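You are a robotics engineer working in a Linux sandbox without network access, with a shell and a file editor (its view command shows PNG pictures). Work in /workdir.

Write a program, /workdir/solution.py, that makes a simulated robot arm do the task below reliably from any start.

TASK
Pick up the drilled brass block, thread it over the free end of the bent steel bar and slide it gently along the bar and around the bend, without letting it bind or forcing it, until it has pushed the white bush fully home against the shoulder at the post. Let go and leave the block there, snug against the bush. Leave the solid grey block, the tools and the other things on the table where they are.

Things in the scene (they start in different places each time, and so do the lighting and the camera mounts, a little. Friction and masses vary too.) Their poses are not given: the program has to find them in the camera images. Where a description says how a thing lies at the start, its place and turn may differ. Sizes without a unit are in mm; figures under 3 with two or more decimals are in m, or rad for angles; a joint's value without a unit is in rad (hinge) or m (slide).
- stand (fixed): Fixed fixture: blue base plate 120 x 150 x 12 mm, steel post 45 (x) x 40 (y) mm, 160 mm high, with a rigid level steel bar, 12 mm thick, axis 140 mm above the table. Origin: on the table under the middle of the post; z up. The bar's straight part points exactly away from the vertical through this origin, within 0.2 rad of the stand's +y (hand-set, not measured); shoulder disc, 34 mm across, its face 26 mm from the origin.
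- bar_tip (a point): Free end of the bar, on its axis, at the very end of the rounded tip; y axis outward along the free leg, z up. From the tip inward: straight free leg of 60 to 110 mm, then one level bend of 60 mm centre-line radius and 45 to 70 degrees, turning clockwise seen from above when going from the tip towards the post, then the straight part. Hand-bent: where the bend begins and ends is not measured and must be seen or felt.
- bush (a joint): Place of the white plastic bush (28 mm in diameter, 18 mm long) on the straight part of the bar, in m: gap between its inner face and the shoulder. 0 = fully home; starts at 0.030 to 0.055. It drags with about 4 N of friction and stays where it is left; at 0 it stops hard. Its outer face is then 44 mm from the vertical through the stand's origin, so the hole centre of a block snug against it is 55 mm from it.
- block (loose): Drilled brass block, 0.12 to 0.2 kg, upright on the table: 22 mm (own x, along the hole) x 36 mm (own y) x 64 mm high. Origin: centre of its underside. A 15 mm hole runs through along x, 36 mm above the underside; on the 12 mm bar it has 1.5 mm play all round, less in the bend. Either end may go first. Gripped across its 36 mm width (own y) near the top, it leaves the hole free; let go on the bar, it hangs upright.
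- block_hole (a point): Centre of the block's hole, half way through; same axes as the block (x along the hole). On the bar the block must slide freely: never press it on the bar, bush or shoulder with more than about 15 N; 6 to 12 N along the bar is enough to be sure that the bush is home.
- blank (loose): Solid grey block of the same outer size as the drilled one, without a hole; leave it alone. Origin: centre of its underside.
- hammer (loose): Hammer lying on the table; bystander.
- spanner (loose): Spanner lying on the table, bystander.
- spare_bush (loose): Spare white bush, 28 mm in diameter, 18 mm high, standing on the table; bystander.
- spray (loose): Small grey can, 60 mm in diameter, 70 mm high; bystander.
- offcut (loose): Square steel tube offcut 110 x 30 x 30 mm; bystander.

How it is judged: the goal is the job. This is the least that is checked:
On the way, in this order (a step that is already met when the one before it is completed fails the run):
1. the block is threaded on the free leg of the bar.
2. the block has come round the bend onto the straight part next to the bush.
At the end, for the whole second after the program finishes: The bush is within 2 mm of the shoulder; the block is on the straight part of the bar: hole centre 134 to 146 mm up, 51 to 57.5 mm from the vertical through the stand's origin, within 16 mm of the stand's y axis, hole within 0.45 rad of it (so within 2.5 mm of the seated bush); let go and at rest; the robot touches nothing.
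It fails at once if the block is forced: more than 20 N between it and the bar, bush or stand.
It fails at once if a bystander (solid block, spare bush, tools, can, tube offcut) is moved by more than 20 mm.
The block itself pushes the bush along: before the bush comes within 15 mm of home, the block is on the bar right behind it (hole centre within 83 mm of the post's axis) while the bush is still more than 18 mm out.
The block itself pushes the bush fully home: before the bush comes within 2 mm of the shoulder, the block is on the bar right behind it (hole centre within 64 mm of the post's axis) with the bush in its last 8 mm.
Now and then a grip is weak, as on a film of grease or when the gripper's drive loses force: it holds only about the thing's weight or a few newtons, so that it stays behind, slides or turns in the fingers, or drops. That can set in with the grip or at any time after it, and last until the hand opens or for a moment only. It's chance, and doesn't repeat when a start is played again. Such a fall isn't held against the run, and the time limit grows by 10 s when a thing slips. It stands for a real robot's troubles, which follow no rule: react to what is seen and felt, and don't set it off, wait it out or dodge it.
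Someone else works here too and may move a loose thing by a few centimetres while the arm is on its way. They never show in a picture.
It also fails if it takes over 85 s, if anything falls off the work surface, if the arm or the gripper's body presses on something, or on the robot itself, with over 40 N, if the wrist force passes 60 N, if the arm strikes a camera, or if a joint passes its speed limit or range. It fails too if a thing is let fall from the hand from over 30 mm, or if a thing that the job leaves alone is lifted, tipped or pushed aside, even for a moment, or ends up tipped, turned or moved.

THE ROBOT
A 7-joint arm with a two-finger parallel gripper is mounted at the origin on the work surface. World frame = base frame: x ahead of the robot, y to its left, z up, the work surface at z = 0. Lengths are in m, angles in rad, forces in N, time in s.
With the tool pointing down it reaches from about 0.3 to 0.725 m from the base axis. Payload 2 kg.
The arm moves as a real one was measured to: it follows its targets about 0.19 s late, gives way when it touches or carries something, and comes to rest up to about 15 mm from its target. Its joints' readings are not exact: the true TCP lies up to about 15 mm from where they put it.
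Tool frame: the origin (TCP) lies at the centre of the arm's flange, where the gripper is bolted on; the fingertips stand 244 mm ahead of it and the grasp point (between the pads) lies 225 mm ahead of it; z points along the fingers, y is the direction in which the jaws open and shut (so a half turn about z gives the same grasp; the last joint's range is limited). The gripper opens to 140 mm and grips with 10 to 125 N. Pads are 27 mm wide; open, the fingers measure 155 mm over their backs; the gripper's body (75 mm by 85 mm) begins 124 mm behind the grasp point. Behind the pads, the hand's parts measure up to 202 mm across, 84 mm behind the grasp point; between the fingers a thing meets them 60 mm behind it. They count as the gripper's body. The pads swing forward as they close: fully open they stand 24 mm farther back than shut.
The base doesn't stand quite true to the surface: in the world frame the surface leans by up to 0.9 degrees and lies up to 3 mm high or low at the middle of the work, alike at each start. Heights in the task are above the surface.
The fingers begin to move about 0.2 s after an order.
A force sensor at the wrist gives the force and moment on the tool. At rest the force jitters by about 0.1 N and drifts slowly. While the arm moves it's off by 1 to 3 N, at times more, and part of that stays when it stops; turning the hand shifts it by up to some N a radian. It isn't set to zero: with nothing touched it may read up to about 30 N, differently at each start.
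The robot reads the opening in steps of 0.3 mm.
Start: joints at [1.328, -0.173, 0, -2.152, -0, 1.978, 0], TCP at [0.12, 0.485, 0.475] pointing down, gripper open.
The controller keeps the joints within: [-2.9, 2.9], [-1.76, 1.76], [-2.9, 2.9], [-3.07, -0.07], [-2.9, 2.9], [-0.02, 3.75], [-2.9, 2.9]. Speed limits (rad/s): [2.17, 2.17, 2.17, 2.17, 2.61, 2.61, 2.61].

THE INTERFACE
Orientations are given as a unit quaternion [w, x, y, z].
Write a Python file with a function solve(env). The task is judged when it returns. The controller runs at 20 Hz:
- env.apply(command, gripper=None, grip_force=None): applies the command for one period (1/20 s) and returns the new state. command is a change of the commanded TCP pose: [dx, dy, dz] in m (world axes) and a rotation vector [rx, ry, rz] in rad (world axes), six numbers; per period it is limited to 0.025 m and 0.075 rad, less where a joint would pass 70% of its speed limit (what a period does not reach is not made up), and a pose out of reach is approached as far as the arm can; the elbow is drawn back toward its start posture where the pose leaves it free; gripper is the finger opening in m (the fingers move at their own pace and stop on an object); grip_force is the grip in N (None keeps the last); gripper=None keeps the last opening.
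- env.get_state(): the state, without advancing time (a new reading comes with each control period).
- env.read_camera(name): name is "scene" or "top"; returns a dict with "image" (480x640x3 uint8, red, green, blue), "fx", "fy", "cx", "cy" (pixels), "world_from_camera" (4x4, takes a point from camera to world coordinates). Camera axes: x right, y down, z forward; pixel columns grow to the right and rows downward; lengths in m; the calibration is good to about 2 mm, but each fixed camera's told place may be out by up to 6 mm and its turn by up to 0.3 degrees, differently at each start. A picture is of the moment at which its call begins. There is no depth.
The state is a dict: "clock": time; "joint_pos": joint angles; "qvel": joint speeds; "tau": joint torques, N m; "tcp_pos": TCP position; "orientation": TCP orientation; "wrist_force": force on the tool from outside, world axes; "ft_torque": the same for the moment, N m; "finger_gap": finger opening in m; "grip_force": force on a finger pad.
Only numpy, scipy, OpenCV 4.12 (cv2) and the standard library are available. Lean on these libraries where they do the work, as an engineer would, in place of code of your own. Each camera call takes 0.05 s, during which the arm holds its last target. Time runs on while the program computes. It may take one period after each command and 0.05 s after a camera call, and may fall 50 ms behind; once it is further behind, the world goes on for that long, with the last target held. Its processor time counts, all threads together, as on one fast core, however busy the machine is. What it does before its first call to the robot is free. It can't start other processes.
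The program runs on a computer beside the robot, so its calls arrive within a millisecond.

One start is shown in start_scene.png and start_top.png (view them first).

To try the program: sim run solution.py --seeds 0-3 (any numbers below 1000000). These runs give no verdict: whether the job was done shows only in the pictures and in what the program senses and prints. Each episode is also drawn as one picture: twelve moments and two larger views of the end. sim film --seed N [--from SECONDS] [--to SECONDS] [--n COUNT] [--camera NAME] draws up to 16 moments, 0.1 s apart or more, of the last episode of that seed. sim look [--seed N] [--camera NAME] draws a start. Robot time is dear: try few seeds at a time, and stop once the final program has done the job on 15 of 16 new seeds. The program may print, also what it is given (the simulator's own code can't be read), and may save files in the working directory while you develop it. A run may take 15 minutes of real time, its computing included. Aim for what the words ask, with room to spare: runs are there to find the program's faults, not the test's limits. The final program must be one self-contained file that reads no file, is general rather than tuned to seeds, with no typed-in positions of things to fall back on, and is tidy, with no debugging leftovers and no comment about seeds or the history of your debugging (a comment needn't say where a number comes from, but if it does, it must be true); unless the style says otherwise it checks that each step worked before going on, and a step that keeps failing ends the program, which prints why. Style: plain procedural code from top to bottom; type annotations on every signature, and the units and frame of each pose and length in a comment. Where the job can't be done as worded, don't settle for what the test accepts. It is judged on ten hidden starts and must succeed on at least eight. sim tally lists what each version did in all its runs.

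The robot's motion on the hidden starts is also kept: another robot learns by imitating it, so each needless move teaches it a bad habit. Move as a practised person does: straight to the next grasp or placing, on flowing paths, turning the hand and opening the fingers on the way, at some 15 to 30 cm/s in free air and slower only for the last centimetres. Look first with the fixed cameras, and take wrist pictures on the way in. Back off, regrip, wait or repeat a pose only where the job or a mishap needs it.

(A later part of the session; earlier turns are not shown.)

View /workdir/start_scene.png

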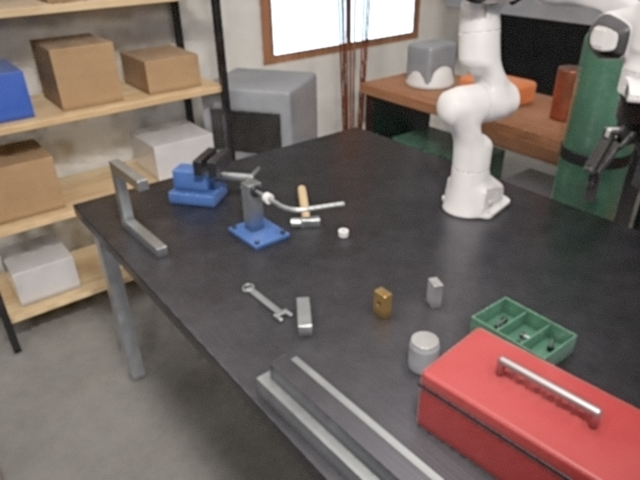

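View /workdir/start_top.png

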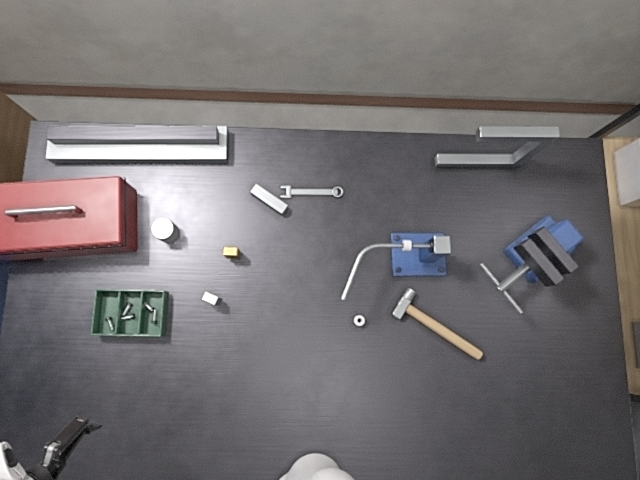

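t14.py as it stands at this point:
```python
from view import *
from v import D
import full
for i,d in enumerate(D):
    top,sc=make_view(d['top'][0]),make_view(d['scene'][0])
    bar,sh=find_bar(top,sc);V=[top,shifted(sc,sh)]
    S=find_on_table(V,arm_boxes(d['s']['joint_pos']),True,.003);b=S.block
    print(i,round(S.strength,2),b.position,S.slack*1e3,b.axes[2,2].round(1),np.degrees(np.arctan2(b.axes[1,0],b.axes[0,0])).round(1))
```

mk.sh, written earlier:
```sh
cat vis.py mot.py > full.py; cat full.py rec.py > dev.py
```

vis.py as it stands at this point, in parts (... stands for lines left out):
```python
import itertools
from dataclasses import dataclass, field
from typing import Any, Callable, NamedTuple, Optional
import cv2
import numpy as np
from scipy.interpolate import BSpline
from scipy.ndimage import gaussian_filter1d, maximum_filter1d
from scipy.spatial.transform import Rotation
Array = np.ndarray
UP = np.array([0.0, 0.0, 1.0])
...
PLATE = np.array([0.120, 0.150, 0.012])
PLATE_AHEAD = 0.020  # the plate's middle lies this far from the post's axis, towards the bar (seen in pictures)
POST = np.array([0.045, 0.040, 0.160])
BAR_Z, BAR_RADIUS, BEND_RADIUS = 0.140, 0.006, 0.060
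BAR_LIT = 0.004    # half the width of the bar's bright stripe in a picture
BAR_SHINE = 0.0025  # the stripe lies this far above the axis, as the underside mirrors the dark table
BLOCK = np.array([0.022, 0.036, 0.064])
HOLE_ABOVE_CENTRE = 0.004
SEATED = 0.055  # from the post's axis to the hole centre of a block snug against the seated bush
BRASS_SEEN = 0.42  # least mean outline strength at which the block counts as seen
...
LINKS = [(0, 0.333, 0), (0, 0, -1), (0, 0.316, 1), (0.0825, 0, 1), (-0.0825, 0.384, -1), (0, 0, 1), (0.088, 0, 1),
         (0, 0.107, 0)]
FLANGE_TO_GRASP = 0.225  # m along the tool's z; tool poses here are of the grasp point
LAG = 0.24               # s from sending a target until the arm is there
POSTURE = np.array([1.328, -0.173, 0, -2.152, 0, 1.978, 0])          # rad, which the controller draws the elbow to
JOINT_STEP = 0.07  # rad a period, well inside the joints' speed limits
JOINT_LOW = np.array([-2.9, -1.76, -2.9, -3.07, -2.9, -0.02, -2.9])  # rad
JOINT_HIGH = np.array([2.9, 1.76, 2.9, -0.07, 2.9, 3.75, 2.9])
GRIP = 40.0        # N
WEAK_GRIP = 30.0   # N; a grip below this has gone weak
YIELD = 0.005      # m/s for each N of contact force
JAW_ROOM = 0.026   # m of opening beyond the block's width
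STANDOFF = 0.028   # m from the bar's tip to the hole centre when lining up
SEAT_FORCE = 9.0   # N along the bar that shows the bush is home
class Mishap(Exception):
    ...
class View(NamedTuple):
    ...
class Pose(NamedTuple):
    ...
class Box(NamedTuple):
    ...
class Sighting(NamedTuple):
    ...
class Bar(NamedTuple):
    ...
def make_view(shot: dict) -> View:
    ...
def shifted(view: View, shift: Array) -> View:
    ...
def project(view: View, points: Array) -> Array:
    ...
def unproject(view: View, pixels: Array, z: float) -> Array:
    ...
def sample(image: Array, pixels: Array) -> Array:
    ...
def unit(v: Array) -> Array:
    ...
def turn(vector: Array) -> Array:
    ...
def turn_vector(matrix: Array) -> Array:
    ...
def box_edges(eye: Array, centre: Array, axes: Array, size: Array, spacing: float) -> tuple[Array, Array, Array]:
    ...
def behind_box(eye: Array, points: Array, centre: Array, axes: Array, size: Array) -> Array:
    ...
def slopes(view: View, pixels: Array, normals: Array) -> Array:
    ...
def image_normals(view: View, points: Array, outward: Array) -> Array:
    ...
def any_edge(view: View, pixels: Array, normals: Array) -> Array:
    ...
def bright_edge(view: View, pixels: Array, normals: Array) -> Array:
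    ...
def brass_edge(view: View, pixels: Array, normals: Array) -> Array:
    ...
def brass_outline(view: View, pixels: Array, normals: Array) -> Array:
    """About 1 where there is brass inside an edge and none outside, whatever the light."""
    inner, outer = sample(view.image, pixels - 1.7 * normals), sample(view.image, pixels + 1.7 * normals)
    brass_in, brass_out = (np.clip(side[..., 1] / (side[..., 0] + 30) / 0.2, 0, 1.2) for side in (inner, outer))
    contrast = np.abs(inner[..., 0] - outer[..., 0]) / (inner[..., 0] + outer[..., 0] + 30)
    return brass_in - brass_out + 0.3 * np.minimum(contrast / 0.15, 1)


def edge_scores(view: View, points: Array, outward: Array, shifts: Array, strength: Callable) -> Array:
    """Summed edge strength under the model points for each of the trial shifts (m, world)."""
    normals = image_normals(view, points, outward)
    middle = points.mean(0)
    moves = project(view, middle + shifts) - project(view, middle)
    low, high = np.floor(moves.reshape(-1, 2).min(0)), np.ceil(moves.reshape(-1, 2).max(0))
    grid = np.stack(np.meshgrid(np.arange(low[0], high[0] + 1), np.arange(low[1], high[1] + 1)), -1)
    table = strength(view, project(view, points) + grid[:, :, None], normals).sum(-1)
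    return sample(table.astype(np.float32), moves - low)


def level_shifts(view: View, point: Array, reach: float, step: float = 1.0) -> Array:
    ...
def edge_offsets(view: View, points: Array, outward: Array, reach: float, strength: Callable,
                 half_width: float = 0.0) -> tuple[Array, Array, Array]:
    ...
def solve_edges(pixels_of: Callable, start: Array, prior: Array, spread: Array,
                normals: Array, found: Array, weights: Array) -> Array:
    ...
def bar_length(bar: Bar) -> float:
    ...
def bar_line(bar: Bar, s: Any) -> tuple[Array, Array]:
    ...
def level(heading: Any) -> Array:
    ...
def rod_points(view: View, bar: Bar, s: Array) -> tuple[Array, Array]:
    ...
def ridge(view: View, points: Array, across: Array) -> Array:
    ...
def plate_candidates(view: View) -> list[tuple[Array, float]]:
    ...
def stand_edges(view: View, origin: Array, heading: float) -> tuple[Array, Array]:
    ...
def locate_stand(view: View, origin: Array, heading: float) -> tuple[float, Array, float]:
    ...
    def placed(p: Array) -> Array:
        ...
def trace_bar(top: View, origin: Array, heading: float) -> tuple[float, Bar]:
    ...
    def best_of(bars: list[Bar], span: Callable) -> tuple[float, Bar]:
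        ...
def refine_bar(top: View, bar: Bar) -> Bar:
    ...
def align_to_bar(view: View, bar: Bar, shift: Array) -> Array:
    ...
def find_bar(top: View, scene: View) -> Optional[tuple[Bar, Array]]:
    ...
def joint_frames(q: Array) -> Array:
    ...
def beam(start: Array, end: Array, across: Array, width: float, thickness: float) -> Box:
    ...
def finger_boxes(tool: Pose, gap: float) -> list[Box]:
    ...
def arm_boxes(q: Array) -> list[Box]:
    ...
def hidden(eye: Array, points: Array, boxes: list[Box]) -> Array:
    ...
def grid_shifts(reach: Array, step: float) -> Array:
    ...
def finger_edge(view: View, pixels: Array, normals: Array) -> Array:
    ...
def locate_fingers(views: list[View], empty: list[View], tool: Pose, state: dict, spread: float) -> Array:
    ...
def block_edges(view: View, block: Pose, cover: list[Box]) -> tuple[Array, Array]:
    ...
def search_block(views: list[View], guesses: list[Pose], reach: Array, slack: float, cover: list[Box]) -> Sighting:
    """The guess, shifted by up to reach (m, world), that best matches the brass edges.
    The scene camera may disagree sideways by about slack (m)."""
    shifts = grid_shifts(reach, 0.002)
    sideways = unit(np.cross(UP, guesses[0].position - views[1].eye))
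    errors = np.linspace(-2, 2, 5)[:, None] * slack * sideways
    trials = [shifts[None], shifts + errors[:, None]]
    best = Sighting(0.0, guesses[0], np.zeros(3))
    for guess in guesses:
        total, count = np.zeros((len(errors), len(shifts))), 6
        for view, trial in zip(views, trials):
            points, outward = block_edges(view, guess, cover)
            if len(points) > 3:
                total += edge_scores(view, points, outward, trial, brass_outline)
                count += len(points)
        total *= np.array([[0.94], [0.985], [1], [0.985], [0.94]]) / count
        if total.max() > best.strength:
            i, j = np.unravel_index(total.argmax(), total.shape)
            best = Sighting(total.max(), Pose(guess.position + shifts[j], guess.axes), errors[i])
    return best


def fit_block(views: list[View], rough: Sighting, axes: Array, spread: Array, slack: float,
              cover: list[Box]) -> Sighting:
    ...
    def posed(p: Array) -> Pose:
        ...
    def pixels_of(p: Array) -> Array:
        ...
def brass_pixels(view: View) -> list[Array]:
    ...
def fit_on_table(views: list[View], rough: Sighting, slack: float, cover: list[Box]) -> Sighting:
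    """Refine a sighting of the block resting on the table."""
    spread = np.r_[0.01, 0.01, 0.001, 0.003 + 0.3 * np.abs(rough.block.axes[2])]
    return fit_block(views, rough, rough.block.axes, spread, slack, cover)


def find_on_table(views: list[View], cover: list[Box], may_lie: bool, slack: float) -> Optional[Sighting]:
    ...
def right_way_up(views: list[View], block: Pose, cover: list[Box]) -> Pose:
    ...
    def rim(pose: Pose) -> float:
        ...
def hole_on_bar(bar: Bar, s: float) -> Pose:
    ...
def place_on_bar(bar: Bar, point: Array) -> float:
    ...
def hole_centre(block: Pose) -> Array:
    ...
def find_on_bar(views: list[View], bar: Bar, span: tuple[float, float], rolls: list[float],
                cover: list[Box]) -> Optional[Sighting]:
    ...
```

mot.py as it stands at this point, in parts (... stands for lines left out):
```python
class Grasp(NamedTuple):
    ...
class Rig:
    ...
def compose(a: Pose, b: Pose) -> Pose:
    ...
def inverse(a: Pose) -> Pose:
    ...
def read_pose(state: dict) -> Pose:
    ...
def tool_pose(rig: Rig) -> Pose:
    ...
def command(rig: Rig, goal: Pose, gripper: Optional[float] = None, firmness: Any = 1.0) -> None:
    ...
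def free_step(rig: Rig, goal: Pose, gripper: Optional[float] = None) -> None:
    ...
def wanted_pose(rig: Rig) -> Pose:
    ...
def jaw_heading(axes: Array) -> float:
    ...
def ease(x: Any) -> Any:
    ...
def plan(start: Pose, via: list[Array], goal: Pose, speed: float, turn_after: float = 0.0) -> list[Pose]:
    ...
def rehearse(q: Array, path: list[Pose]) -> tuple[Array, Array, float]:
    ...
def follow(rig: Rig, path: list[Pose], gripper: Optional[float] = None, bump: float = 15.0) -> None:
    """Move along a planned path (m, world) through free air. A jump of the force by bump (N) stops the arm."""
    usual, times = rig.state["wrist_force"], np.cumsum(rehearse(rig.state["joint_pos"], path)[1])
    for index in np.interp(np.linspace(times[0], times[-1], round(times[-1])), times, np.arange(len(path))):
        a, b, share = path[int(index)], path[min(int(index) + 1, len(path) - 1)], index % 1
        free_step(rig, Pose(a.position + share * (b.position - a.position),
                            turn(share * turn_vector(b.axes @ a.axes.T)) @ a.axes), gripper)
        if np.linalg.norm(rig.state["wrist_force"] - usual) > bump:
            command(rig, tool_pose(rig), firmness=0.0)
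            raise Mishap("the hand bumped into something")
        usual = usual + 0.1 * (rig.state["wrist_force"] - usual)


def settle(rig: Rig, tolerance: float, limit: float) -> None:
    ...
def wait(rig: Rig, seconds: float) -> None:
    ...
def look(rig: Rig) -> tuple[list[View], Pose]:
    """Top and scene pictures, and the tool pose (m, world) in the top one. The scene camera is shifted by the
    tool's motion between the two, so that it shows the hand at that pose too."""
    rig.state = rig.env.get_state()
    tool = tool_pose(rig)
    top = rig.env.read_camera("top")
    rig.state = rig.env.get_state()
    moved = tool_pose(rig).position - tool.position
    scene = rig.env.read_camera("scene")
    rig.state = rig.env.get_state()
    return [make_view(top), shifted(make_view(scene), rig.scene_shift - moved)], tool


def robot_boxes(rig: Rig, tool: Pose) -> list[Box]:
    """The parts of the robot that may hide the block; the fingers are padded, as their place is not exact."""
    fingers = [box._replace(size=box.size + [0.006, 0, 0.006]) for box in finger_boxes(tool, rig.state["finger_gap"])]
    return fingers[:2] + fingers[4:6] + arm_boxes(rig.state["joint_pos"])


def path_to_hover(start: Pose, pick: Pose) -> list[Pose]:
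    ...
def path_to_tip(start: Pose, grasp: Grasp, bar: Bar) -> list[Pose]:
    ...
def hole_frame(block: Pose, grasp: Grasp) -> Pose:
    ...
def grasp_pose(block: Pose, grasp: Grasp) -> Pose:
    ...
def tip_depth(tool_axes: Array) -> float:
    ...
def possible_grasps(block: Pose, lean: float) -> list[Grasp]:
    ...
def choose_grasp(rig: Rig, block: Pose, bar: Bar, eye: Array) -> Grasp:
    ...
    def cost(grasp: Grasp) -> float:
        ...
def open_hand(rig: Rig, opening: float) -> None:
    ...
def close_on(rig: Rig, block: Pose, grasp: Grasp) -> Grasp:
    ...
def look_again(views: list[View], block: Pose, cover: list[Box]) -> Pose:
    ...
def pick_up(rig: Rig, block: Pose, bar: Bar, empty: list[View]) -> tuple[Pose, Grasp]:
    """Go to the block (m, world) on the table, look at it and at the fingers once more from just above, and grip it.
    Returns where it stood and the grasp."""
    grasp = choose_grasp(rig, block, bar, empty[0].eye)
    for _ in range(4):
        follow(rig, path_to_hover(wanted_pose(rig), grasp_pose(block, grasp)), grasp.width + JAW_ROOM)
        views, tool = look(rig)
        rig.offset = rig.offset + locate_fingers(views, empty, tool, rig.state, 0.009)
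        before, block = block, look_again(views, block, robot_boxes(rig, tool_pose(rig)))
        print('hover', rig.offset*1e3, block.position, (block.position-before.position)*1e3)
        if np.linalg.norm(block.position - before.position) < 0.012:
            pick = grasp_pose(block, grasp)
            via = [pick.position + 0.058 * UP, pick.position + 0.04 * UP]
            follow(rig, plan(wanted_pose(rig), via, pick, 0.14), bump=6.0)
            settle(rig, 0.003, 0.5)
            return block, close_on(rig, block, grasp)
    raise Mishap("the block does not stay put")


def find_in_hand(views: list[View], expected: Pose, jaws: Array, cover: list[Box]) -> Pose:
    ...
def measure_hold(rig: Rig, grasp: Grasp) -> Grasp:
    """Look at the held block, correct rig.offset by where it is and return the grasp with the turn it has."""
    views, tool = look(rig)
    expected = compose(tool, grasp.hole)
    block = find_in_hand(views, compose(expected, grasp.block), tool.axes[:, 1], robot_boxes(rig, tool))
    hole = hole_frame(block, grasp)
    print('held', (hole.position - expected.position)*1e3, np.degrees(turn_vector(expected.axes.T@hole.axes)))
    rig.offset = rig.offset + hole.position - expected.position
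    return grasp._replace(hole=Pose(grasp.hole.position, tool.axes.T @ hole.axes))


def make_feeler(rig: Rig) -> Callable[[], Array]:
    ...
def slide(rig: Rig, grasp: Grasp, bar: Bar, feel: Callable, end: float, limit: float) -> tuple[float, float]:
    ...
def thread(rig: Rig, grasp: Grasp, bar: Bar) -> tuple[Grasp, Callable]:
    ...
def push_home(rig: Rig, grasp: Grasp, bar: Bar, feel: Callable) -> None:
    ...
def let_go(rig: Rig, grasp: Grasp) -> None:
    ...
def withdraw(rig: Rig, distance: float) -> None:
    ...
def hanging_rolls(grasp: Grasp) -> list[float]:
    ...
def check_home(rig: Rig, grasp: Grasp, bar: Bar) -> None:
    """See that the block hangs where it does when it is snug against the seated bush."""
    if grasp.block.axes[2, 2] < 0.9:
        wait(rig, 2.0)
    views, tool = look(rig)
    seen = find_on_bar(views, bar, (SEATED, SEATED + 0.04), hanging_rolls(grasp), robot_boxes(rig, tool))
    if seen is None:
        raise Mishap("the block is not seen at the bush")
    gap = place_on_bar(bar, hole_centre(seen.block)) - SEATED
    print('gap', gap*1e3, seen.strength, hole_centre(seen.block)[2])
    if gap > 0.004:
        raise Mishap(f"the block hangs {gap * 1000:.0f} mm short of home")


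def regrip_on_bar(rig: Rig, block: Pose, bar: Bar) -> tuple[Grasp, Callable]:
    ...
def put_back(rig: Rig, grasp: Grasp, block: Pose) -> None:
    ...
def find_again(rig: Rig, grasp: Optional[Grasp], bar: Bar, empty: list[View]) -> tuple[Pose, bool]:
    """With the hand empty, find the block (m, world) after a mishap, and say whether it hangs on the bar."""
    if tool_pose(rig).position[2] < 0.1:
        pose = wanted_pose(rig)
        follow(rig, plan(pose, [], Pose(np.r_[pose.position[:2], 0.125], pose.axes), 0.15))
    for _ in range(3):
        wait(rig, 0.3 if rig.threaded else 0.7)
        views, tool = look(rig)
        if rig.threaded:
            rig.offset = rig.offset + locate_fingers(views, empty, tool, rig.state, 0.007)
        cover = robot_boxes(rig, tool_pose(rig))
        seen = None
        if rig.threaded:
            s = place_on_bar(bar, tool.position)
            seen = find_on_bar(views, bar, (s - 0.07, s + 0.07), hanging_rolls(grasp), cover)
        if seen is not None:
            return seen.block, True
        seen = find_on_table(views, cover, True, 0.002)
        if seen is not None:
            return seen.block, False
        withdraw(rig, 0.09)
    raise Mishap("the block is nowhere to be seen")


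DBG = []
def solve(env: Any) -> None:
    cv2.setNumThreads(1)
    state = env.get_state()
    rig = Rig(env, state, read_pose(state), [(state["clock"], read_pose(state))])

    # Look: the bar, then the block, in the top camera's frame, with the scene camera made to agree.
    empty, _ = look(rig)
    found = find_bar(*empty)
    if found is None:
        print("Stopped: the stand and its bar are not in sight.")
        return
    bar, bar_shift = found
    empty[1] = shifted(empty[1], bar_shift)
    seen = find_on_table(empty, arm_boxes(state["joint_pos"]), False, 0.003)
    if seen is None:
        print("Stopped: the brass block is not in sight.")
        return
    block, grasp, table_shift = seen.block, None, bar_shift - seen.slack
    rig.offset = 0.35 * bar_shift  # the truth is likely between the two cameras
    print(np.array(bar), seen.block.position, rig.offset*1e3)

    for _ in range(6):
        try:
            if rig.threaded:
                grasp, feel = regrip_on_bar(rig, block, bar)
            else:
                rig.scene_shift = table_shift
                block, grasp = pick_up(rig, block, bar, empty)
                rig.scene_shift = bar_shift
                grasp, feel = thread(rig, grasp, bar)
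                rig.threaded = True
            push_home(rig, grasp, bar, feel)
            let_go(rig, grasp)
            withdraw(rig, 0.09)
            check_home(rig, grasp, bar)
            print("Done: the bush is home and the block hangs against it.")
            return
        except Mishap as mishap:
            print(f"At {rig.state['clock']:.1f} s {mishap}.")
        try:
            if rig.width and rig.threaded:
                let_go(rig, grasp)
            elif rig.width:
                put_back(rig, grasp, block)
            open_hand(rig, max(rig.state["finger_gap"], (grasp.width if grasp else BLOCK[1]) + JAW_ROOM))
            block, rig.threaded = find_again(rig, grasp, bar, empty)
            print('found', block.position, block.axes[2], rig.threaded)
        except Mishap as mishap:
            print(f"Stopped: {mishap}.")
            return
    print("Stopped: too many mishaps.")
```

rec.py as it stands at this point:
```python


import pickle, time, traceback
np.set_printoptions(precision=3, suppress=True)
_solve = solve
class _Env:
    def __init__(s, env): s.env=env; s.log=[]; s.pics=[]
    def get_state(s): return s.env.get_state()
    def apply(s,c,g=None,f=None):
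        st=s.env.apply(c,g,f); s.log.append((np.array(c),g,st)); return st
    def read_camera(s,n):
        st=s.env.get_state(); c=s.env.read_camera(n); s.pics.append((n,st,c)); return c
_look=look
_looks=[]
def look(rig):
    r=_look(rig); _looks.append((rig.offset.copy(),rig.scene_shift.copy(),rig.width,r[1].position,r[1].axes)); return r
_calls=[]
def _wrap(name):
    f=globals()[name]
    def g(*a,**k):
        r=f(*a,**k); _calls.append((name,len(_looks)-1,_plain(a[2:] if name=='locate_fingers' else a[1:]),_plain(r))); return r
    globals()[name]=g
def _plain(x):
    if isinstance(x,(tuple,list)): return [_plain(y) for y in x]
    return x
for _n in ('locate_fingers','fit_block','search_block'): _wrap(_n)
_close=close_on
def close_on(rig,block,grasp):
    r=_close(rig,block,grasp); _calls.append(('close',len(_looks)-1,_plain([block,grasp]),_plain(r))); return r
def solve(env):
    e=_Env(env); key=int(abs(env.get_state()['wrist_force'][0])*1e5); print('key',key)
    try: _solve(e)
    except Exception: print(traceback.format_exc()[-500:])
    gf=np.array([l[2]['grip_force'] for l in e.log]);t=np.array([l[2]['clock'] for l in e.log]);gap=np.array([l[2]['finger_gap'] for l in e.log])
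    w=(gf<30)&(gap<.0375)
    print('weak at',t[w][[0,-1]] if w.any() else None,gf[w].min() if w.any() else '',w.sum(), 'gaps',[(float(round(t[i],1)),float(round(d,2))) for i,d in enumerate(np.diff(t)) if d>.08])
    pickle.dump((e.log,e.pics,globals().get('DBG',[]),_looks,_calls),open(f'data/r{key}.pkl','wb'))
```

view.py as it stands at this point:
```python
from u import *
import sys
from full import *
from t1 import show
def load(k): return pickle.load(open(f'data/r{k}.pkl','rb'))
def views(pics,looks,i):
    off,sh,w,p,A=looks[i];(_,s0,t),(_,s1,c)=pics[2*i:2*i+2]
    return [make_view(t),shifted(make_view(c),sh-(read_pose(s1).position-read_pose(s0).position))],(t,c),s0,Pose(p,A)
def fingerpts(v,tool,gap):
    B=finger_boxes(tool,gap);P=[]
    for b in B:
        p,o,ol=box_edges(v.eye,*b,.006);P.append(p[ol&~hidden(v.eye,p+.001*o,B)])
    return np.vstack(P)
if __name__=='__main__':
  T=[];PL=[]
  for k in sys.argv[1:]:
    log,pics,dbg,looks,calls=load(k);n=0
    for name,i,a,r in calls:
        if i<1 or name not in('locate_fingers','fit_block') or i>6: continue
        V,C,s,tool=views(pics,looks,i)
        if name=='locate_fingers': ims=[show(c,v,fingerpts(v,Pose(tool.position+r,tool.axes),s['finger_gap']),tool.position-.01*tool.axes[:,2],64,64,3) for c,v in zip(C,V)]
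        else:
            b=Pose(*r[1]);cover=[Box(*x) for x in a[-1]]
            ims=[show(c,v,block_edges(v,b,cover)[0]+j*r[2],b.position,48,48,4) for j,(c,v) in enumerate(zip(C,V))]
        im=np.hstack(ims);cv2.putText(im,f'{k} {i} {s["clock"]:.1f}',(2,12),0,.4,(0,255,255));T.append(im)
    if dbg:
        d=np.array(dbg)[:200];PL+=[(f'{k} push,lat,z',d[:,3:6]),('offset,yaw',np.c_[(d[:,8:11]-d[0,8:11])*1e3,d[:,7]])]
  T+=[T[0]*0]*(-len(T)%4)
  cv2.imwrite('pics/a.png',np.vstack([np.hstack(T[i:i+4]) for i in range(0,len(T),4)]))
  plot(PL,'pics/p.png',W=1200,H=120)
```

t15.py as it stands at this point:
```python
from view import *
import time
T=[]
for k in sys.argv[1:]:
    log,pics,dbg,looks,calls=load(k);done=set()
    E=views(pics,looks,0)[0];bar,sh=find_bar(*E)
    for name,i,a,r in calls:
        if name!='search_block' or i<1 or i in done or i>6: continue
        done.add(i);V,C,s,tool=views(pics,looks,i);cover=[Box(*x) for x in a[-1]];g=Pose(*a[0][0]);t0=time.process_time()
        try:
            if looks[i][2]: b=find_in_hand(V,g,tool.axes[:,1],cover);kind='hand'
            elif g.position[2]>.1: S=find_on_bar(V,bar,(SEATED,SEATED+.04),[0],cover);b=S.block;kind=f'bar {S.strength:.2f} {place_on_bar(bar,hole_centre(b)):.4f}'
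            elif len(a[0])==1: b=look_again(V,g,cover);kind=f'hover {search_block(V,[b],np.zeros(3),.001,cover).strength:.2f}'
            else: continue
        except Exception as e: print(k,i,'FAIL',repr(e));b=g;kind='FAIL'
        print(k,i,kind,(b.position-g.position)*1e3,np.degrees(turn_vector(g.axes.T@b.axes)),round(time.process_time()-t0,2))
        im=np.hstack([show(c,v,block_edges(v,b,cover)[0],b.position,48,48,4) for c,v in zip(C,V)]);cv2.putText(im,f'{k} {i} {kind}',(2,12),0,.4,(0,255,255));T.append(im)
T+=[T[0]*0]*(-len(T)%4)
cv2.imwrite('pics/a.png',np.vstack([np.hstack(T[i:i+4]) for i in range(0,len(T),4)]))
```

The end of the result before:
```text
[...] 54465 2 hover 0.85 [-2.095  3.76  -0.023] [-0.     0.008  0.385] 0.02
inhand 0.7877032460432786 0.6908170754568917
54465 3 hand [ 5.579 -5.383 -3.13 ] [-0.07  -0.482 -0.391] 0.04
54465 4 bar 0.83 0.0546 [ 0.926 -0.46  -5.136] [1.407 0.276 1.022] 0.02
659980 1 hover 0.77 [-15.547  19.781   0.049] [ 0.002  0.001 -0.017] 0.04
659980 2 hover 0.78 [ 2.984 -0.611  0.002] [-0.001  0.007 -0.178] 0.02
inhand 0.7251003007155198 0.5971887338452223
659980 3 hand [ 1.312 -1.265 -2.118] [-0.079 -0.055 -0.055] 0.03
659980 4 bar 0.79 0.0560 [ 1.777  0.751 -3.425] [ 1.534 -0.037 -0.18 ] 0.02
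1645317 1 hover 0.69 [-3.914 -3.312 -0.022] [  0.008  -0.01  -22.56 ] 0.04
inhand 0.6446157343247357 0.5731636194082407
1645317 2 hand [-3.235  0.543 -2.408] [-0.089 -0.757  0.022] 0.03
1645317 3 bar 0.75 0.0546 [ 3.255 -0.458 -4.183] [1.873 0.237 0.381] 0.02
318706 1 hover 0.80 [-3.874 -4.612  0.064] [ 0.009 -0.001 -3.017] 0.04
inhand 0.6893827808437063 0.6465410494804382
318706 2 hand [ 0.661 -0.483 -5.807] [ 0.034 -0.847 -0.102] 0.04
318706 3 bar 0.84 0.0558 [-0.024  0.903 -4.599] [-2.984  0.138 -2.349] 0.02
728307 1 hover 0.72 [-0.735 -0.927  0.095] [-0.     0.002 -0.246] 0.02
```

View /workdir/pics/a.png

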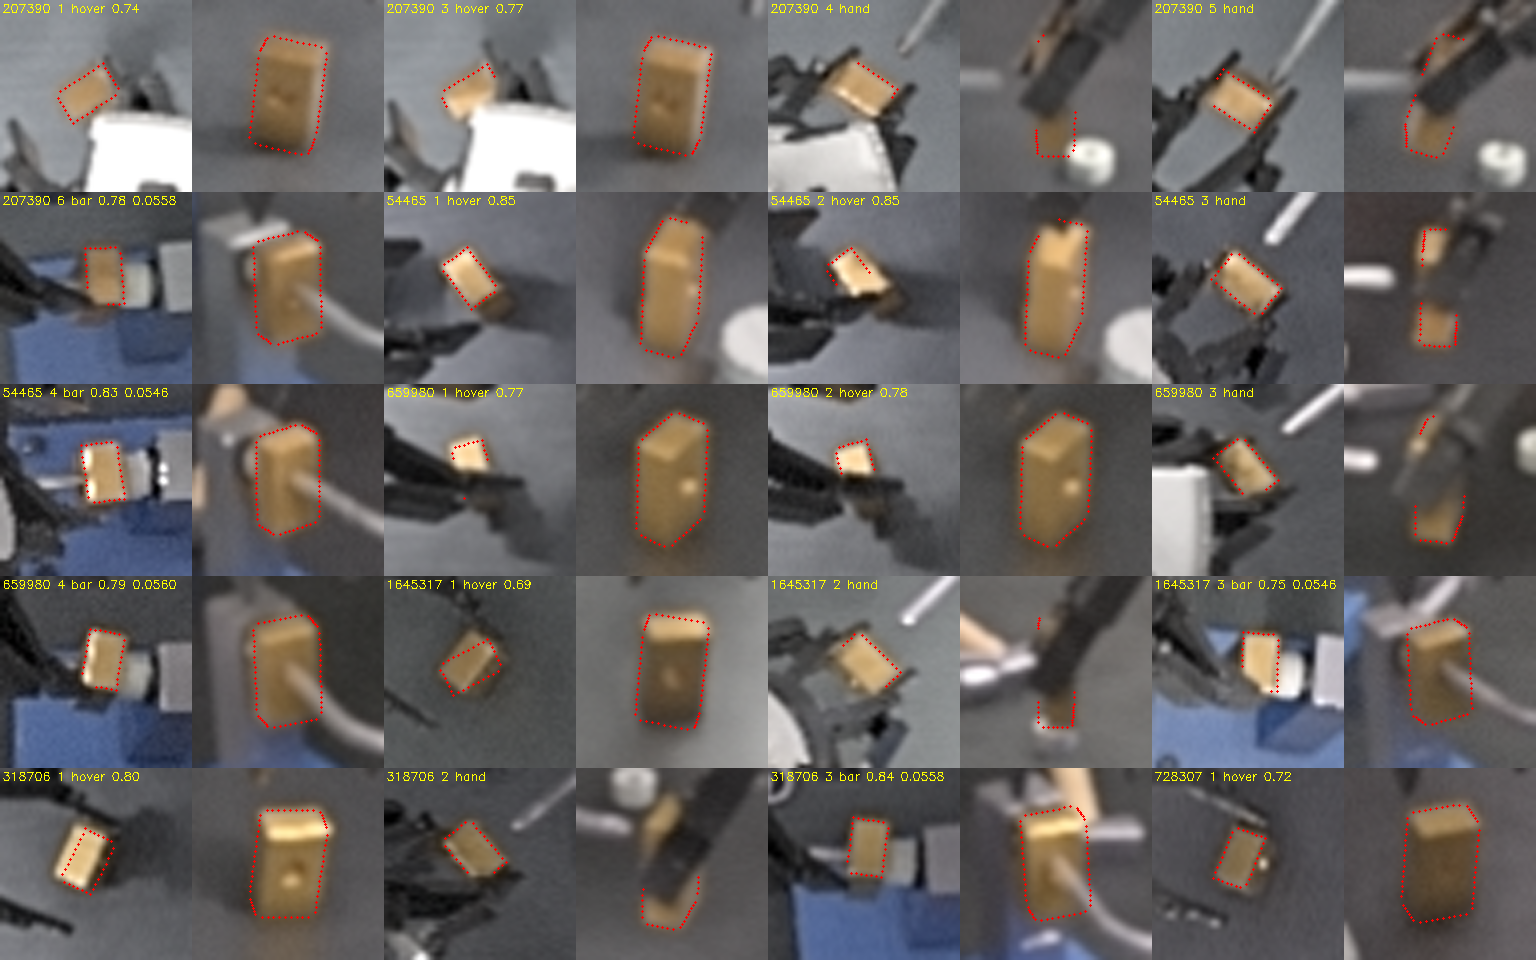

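```bash
cd /workdir; python3 - <<'E'
s=open('vis.py').read()
s=s.replace("def edge_scores",'''def face_outline(view: View, pixels: Array, normals: Array) -> Array:
    """About 1 at the edge of the block's upper face, which is brighter than its sides."""
    return np.tanh((brass_edge(view, pixels, normals) - 1) / 4)


def edge_scores''')
s=s.replace("for view, trial in zip(views, trials):","for view, trial, strength in zip(views, trials, (face_outline, brass_outline)):").replace("trial, brass_outline)","trial, strength)")
s=s.replace("np.r_[0.01, 0.01, 0.001, 0.003","np.r_[0.01, 0.01, 0.003, 0.003")
open('vis.py','w').write(s)
s=open('mot.py').read()
i=s.index("def look(");j=s.index("def robot_boxes")
s=s[:i]+'''def look(rig: Rig) -> tuple[list[View], list[View], Pose]:
    """Top and scene pictures; the same pair for what moves with the hand, the scene camera being shifted by the
    hand's motion between the two; and the tool pose (m, world) in the top picture."""
    rig.state = rig.env.get_state()
    tool = tool_pose(rig)
    shot = rig.env.read_camera("top")
    rig.state = rig.env.get_state()
    moved = tool_pose(rig).position - tool.position
    scene = shifted(make_view(rig.env.read_camera("scene")), rig.scene_shift)
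    top = make_view(shot)
    return [top, scene], [top, shifted(scene, -moved)], tool


'''+s[j:]
s=s.replace('''        views, tool = look(rig)
        rig.offset = rig.offset + locate_fingers(views, empty, tool, rig.state, 0.009)
        before, block = block, look_again(views, block, robot_boxes(rig, tool_pose(rig)))''','''        views, hand_views, tool = look(rig)
        tool = sight_hand(rig, hand_views, empty, tool)
        before, block = block, look_again(views, block, robot_boxes(rig, tool))''')
s=s.replace("def robot_boxes",'''def sight_hand(rig: Rig, hand_views: list[View], empty: list[View], tool: Pose) -> Pose:
    """Correct rig.offset by where the fingers are seen. Returns the corrected tool pose (m, world)."""
    shift = locate_fingers(hand_views, empty, tool, rig.state, 0.009)
    rig.offset = rig.offset + shift
    return Pose(tool.position + shift, tool.axes)


def robot_boxes''')
s=s.replace('''    views, tool = look(rig)
    expected''','''    _, views, tool = look(rig)
    expected''').replace('''    views, tool = look(rig)
    seen = find_on_bar''','''    views, _, tool = look(rig)
    seen = find_on_bar''').replace('''        views, tool = look(rig)
        if rig.threaded:
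            rig.offset = rig.offset + locate_fingers(views, empty, tool, rig.state, 0.007)
        cover = robot_boxes(rig, tool_pose(rig))
        seen = None
        if rig.threaded:
''','''        views, hand_views, tool = look(rig)
        seen = None
        if rig.threaded:
            tool = sight_hand(rig, hand_views, empty, tool)
''').replace("hanging_rolls(grasp), cover)","hanging_rolls(grasp), robot_boxes(rig, tool))").replace("find_on_table(views, cover, True","find_on_table(views, robot_boxes(rig, tool), True").replace("empty, _ = look(rig)","empty = look(rig)[0]")
s=s.replace('''    usual, times = rig.state''','''    rig.state = rig.env.get_state()
    usual, times = rig.state''')
open('mot.py','w').write(s)
s=open('rec.py').read()
s=s.replace("r[1].position,r[1].axes","r[2].position,r[2].axes");open('rec.py','w').write(s)
s=open('view.py').read()
s=s.replace("def views(pics,looks,i):","def views(pics,looks,i,hand=None):").replace("sh-(read_pose","sh-(w>0 if hand is None else hand)*(read_pose").replace("V,C,s,tool=views(pics,looks,i)","V,C,s,tool=views(pics,looks,i,True if name=='locate_fingers' else None)");open('view.py','w').write(s)
E
sh mk.sh; python3 t14.py; python3 t15.py 207390 54465 659980 1645317 318706 728307
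```

View /workdir/pics/a.png

```text
0 0.83 [0.634 0.227 0.035] [-0.131  0.116 -0.   ] 1.0 56.7
1 0.78 [0.437 0.223 0.036] [ 1.646 -1.859  0.   ] 1.0 30.7
2 0.85 [0.643 0.302 0.037] [ 1.373 -1.351  0.   ] 1.0 121.6
3 0.82 [0.688 0.198 0.035] [ 1.8   -1.444  0.   ] 1.0 106.1
4 0.76 [0.469 0.263 0.036] [-3.88  4.33 -0.  ] 1.0 55.6
5 0.83 [0.456 0.227 0.035] [-1.645  1.831 -0.   ] 1.0 65.0
6 0.75 [0.548 0.23  0.033] [-0.971  0.948 -0.   ] 1.0 70.0
7 0.84 [0.389 0.225 0.034] [ 0.419 -0.505  0.   ] 1.0 126.8
8 0.7 [0.529 0.366 0.032] [-0.114  0.144 -0.   ] 1.0 -0.3
9 0.86 [0.563 0.215 0.036] [ 1.262 -1.215  0.   ] 1.0 98.0
10 0.8 [0.602 0.187 0.035] [-0.23  0.2  -0.  ] 1.0 163.8
11 0.95 [0.543 0.341 0.034] [ 0.298 -0.328  0.   ] 1.0 104.8
12 0.81 [0.535 0.283 0.035] [ 0.341 -0.364  0.   ] 1.0 128.7
13 0.81 [0.53  0.387 0.035] [ 0.752 -0.975  0.   ] 1.0 33.1
14 0.79 [0.561 0.18  0.038] [ 0.625 -0.582  0.   ] 1.0 124.7
15 0.79 [0.609 0.235 0.037] [ 2.464 -2.33   0.   ] 1.0 153.3
16 0.87 [0.604 0.166 0.036] [ 2.186 -1.924  0.   ] 1.0 45.2
17 0.87 [0.654 0.188 0.032] [ 0.653 -0.529  0.   ] 1.0 111.6
18 0.85 [0.379 0.341 0.036] [ 1.967 -2.797  0.   ] 1.0 87.7
19 0.85 [0.584 0.323 0.033] [-0.443  0.493 -0.   ] 1.0 39.9
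207390 1 hover 0.71 [-0.73   0.07  -0.035] [ 0.003  0.001 -1.075] 0.02
207390 3 hover 0.76 [ 0.418 -0.054 -0.004] [0.    0.001 0.062] 0.02
inhand 0.644150490456439 0.5844362258911133
207390 4 hand [ 0.424  4.992 -1.288] [-0.04  -0.402 -0.18 ] 0.03
inhand 0.5342192113058908 0.6853300639561244
207390 5 hand [12.617 -3.037 -2.411] [ -0.023 -16.439   0.149] 0.04
207390 6 bar 0.76 0.0558 [ 0.041  0.728 -2.318] [-0.139  0.083  0.038] 0.02
54465 1 hover 0.87 [16.278 -9.162 -0.052] [-0.003  0.01   0.373] 0.04
54465 2 hover 0.84 [ 0.552  0.151 -0.047] [-0.002  0.008  0.394] 0.02
inhand 0.7457537922492393 0.6440066562380109
54465 3 hand [ 5.579 -5.454 -3.092] [-0.056 -0.521 -0.394] 0.03
54465 4 bar 0.83 0.0550 [-0.229  0.07  -1.419] [0.468 0.125 0.917] 0.02
659980 1 hover 0.81 [-12.845  21.563   0.037] [ 0.002  0.001 -0.854] 0.04
659980 2 hover 0.81 [ 1.438  0.475 -0.114] [-0.003  0.    -1.009] 0.02
inhand 0.7124896593827468 0.5621430373773342
659980 3 hand [ 1.126 -1.456 -2.413] [ 0.071  0.019 -0.054] 0.03
659980 4 bar 0.78 0.0562 [0.451 1.039 0.061] [ 1.335 -0.212  0.06 ] 0.02
1645317 1 hover 0.76 [ 0.067 -0.477 -0.024] [ 0.009 -0.003  0.294] 0.02
inhand 0.6421599388122559 0.5731636194082407
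1645317 2 hand [-3.374  0.26  -2.383] [-0.025 -0.7    0.059] 0.03
1645317 3 bar 0.74 0.0552 [1.368 0.213 0.174] [1.272 0.074 0.544] 0.02
318706 1 hover 0.87 [0.246 0.056 0.045] [0.002 0.001 0.058] 0.02
inhand 0.6564842337992653 0.5947441328199286
318706 2 hand [ 0.703 -0.492 -6.139] [ 0.091 -0.767 -0.105] 0.03
318706 3 bar 0.80 0.0560 [-1.3    1.209 -0.993] [-3.011 -0.111 -2.946] 0.02
728307 1 hover 0.71 [ 0.033 -0.441 -0.056] [ 0.002 -0.002 -0.056] 0.02
```

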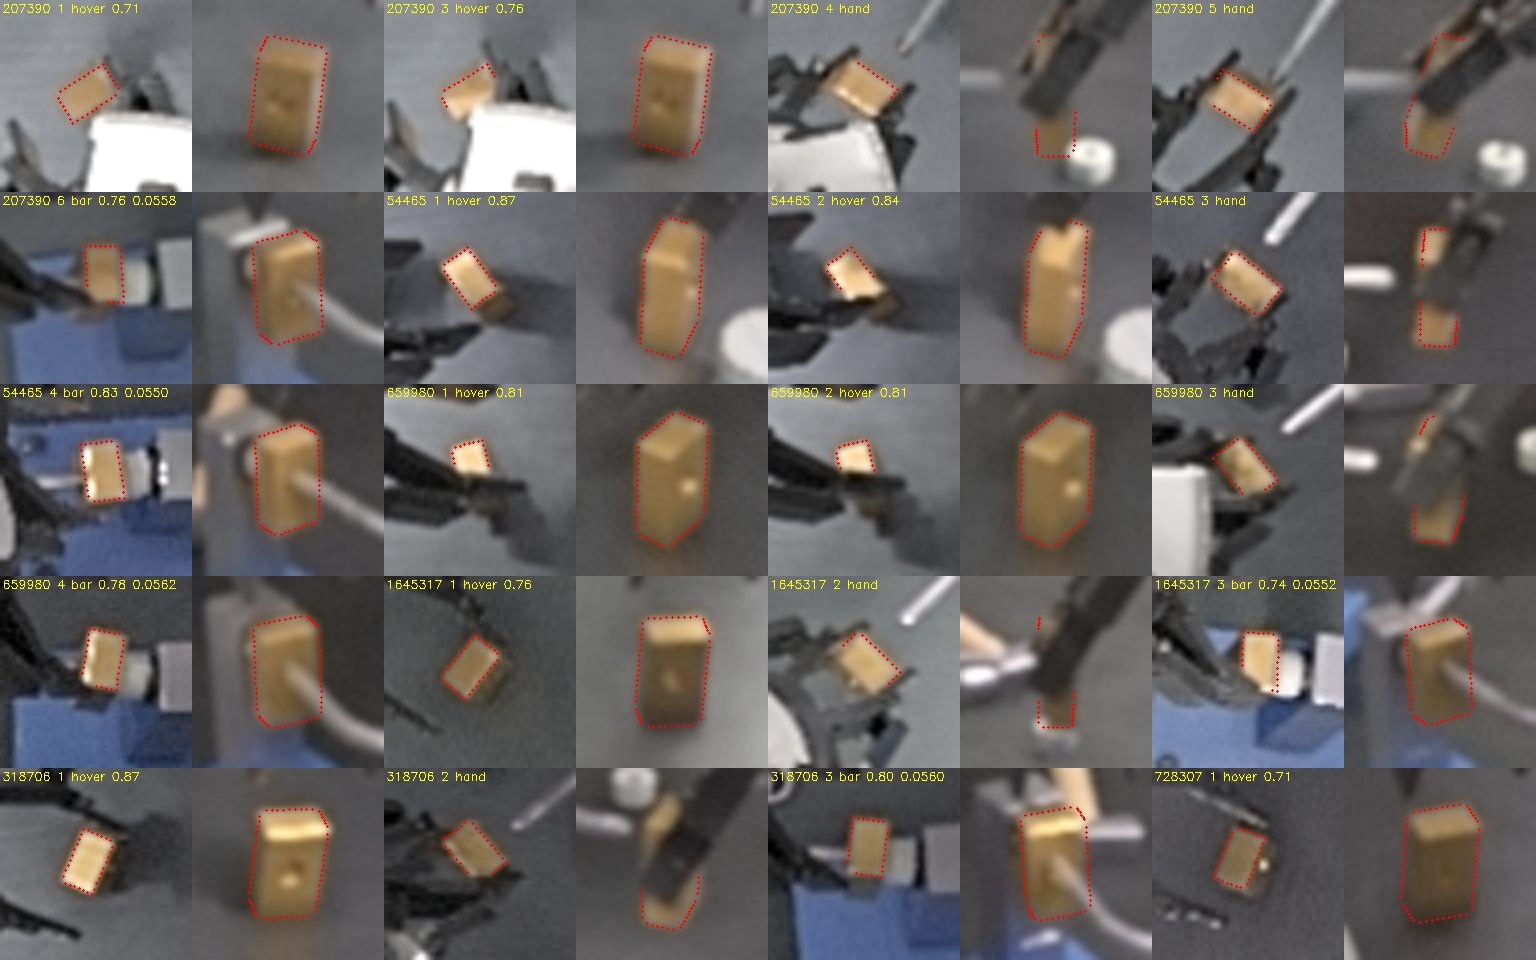

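```bash
cd /workdir; python3 - <<'E'
s=open('mot.py').read()
s=s.replace('''        if np.linalg.norm(block.position - before.position) < 0.012:
            pick = grasp_pose(block, grasp)
            via = [pick.position + 0.058 * UP, pick.position + 0.04 * UP]
''','''        turned = np.linalg.norm(turn_vector(block.axes @ before.axes.T))
        if np.linalg.norm(block.position - before.position) < 0.035 and turned < 0.2:
            pick = grasp_pose(block, grasp)
            via = [pick.position + 0.068 * UP, pick.position + 0.05 * UP]
''')
open('mot.py','w').write(s)
E
sh mk.sh; sim run dev.py --seeds 6-13 | grep -v drawn
```

```text
seed 6: ran (18.8 s, 0.25 s of it while the program computed)
  peaks (forces smoothed over 0.04 s; joint_speed as a share of its limit): {'wrist_N': 9.12, 'joint_speed': 0.62}
  printed:
    key 728307
    [ 0.608 -0.156  1.767  0.151  0.93   0.091] [0.548 0.229 0.033] [-2.195  1.159  0.   ]
    hover [-10.771   3.354  -1.029] [0.548 0.229 0.033] [-0.067 -0.226 -0.051]
    inhand 0.6084352740196333 0.5548453308623514
    held [ 1.601 -4.219 -0.187] [ 0.129  0.159 -0.053]
    thread 8.95 0.21152683525454963 0.7929026404872784
    home 16.1 52.6 8.676060321704801
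    gap -0.3999999999999976 0.7235894296683517 0.1384400372756133
    Done: the bush is home and the block hangs against it.
    weak at None  0 gaps [(2.8, 0.15), (7.0, 0.15)]
seed 7: ran (18.36 s, 0.26 s of it while the program computed)
  peaks (forces smoothed over 0.04 s; joint_speed as a share of its limit): {'wrist_N': 9.02, 'joint_speed': 0.4}
  printed:
    key 391059
    [ 0.679 -0.104  1.47   0.156  1.146  0.058] [0.39  0.225 0.036] [ 2.283 -0.582  0.   ]
    hover [-10.41   -0.92   -3.444] [0.39  0.225 0.036] [-0.056 -0.113 -0.019]
    inhand 0.7028908199734157 0.5816247625608701
    held [-1.524  1.384 -7.705] [0.073 0.57  0.041]
    thread 8.1583 0.2510933511177815 0.9327087247612631
    home 15.6583 48.6 8.299922124499
    gap 0.6000000000000033 0.745878257003485 0.13749862646255115
    Done: the bush is home and the block hangs against it.
    weak at [5.558 5.608] 10.660635286476463 2 gaps [(2.3, 0.15), (5.8, 0.15)]
seed 8: ran (18.2 s, 0.25 s of it while the program computed)
  peaks (forces smoothed over 0.04 s; joint_speed as a share of its limit): {'wrist_N': 9.61, 'joint_speed': 0.47}; upsets: ['block was moved 16 mm at 1.9 s']
  printed:
    key 29338
    [ 0.571 -0.215  1.754  0.14   0.945  0.081] [0.529 0.366 0.032] [0.317 0.549 0.   ]
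    hover [-0.443 -0.338 -3.351] [0.539 0.379 0.032] [ 9.379 13.468 -0.047]
    inhand 0.7013101708399107 0.5989927697793032
    held [-1.931 -2.999  3.153] [ 0.066  0.232 -0.016]
    thread 8.7 0.10399698822854964 0.032283642129170134
    home 15.5 51.00000000000001 8.784262395886751
    gap -1.5999999999999972 0.6086751547726718 0.1384098485393213
    Done: the bush is home and the block hangs against it.
    weak at None  0 gaps [(2.4, 0.22), (7.1, 0.15)]
seed 9: ran (19.99 s, 0.29 s of it while the program computed)
  peaks (forces smoothed over 0.04 s; joint_speed as a share of its limit): {'wrist_N': 9.03, 'joint_speed': 0.57}; upsets: ['block was moved 22 mm at 2.3 s']
  printed:
    key 726815
    [ 0.619 -0.197  1.7    0.158  1.169  0.103] [0.563 0.215 0.036] [ 2.337 -2.681  0.   ]
    hover [-2.03   3.208  4.686] [0.543 0.204 0.036] [-19.286 -10.839  -0.013]
    inhand 0.763620937571806 0.6499089286385513
    held [ 3.24  -2.021 -3.497] [ 0.026 -0.141  0.18 ]
    thread 9.0417 0.6565081408203 0.2968985533293552
    home 17.2917 53.00000000000001 8.366637604992974
    gap 0.6000000000000033 0.8335237503051758 0.1371643726068293
    Done: the bush is home and the block hangs against it.
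    weak at None  0 gaps [(2.9, 0.2), (7.1, 0.15)]
seed 10: ran (18.77 s, 0.27 s of it while the program computed)
  peaks (forces smoothed over 0.04 s; joint_speed as a share of its limit): {'wrist_N': 8.72, 'joint_speed': 0.48}
  printed:
    key 470587
    [ 0.672 -0.21   1.534  0.132  1.158  0.093] [0.602 0.187 0.035] [-0.5 -2.5  0. ]
    hover [-4.209 -1.955 -1.631] [0.602 0.187 0.035] [ 0.061 -0.155 -0.032]
    inhand 0.7114488283793131 0.5590547867895852
    held [-1.356  1.727 -2.817] [-0.021  0.009  0.009]
    thread 8.5667 -0.5853067339354756 0.027897339325855638
    home 16.0667 49.4 8.397087082300347
    gap -0.7999999999999952 0.7748135328292847 0.13819841222024706
    Done: the bush is home and the block hangs against it.
    weak at None  0 gaps [(3.2, 0.15), (6.9, 0.15)]
seed 11: ran (18.57 s, 0.27 s of it while the program computed)
  peaks (forces smoothed over 0.04 s; joint_speed as a share of its limit): {'wrist_N': 8.5, 'joint_speed': 0.51}
  printed:
    key 1092021
    [ 0.537 -0.283  1.384  0.157  0.84   0.062] [0.543 0.342 0.034] [-0.87   1.981  0.   ]
    hover [-15.315   2.229  -2.375] [0.542 0.341 0.034] [-0.798 -0.397 -0.015]
    inhand 0.8221886234898721 0.7897281646728516
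    held [ 2.116 -0.944  2.376] [ 0.054  0.321 -0.13 ]
    thread 8.8167 0.668742874592787 0.47683510550833663
    home 15.8667 48.800000000000004 8.616481342646901
    gap 1.0000000000000009 0.7752086152421667 0.1385805245927368
    Done: the bush is home and the block hangs against it.
    weak at None  0 gaps [(2.6, 0.15), (7.3, 0.15)]
seed 12: ran (18.59 s, 0.24 s of it while the program computed)
  peaks (forces smoothed over 0.04 s; joint_speed as a share of its limit): {'wrist_N': 9.21, 'joint_speed': 0.4}
  printed:
    key 575027
    [ 0.618 -0.259  1.473  0.134  0.832  0.093] [0.535 0.283 0.034] [-0.637 -0.079  0.   ]
    hover [-7.006  5.807 -2.178] [0.534 0.283 0.034] [-0.338 -0.025 -0.007]
    inhand 0.7112899834001568 0.5186057927058294
    held [ 0.071  0.659 -0.398] [ 0.002 -0.707 -0.058]
    thread 8.8417 -0.1657537101331097 0.7266014984487343
    home 15.8917 47.0 8.612469004812171
    gap -0.3999999999999976 0.5480082720175556 0.136818897675409
    Done: the bush is home and the block hangs against it.
    weak at None  0 gaps [(2.6, 0.15), (6.8, 0.15)]
seed 13: ran (19.85 s, 0.3 s of it while the program computed)
  peaks (forces smoothed over 0.04 s; joint_speed as a share of its limit): {'wrist_N': 8.15, 'joint_speed': 0.53}; upsets: ['block was moved 32 mm at 1.7 s']
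  printed:
    key 353926
    [ 0.68  -0.131  1.377  0.158  0.783  0.091] [0.53  0.387 0.034] [3.781 1.538 0.   ]
    hover [ 1.623  5.867 -7.62 ] [0.513 0.36  0.034] [-17.496 -27.206  -0.015]
    inhand 0.7042205116965554 0.5747991261793219
    held [-3.482 -3.428 -1.192] [-0.042 -0.294 -0.04 ]
    thread 9.75 0.791171193262219 0.5197928544187238
    home 17.15 53.00000000000001 8.334868505790284
    gap 0.6000000000000033 0.817925033569336 0.1371883157499401
    Done: the bush is home and the block hangs against it.
    weak at None  0 gaps [(2.5, 0.2), (7.8, 0.15)]
8 run
```

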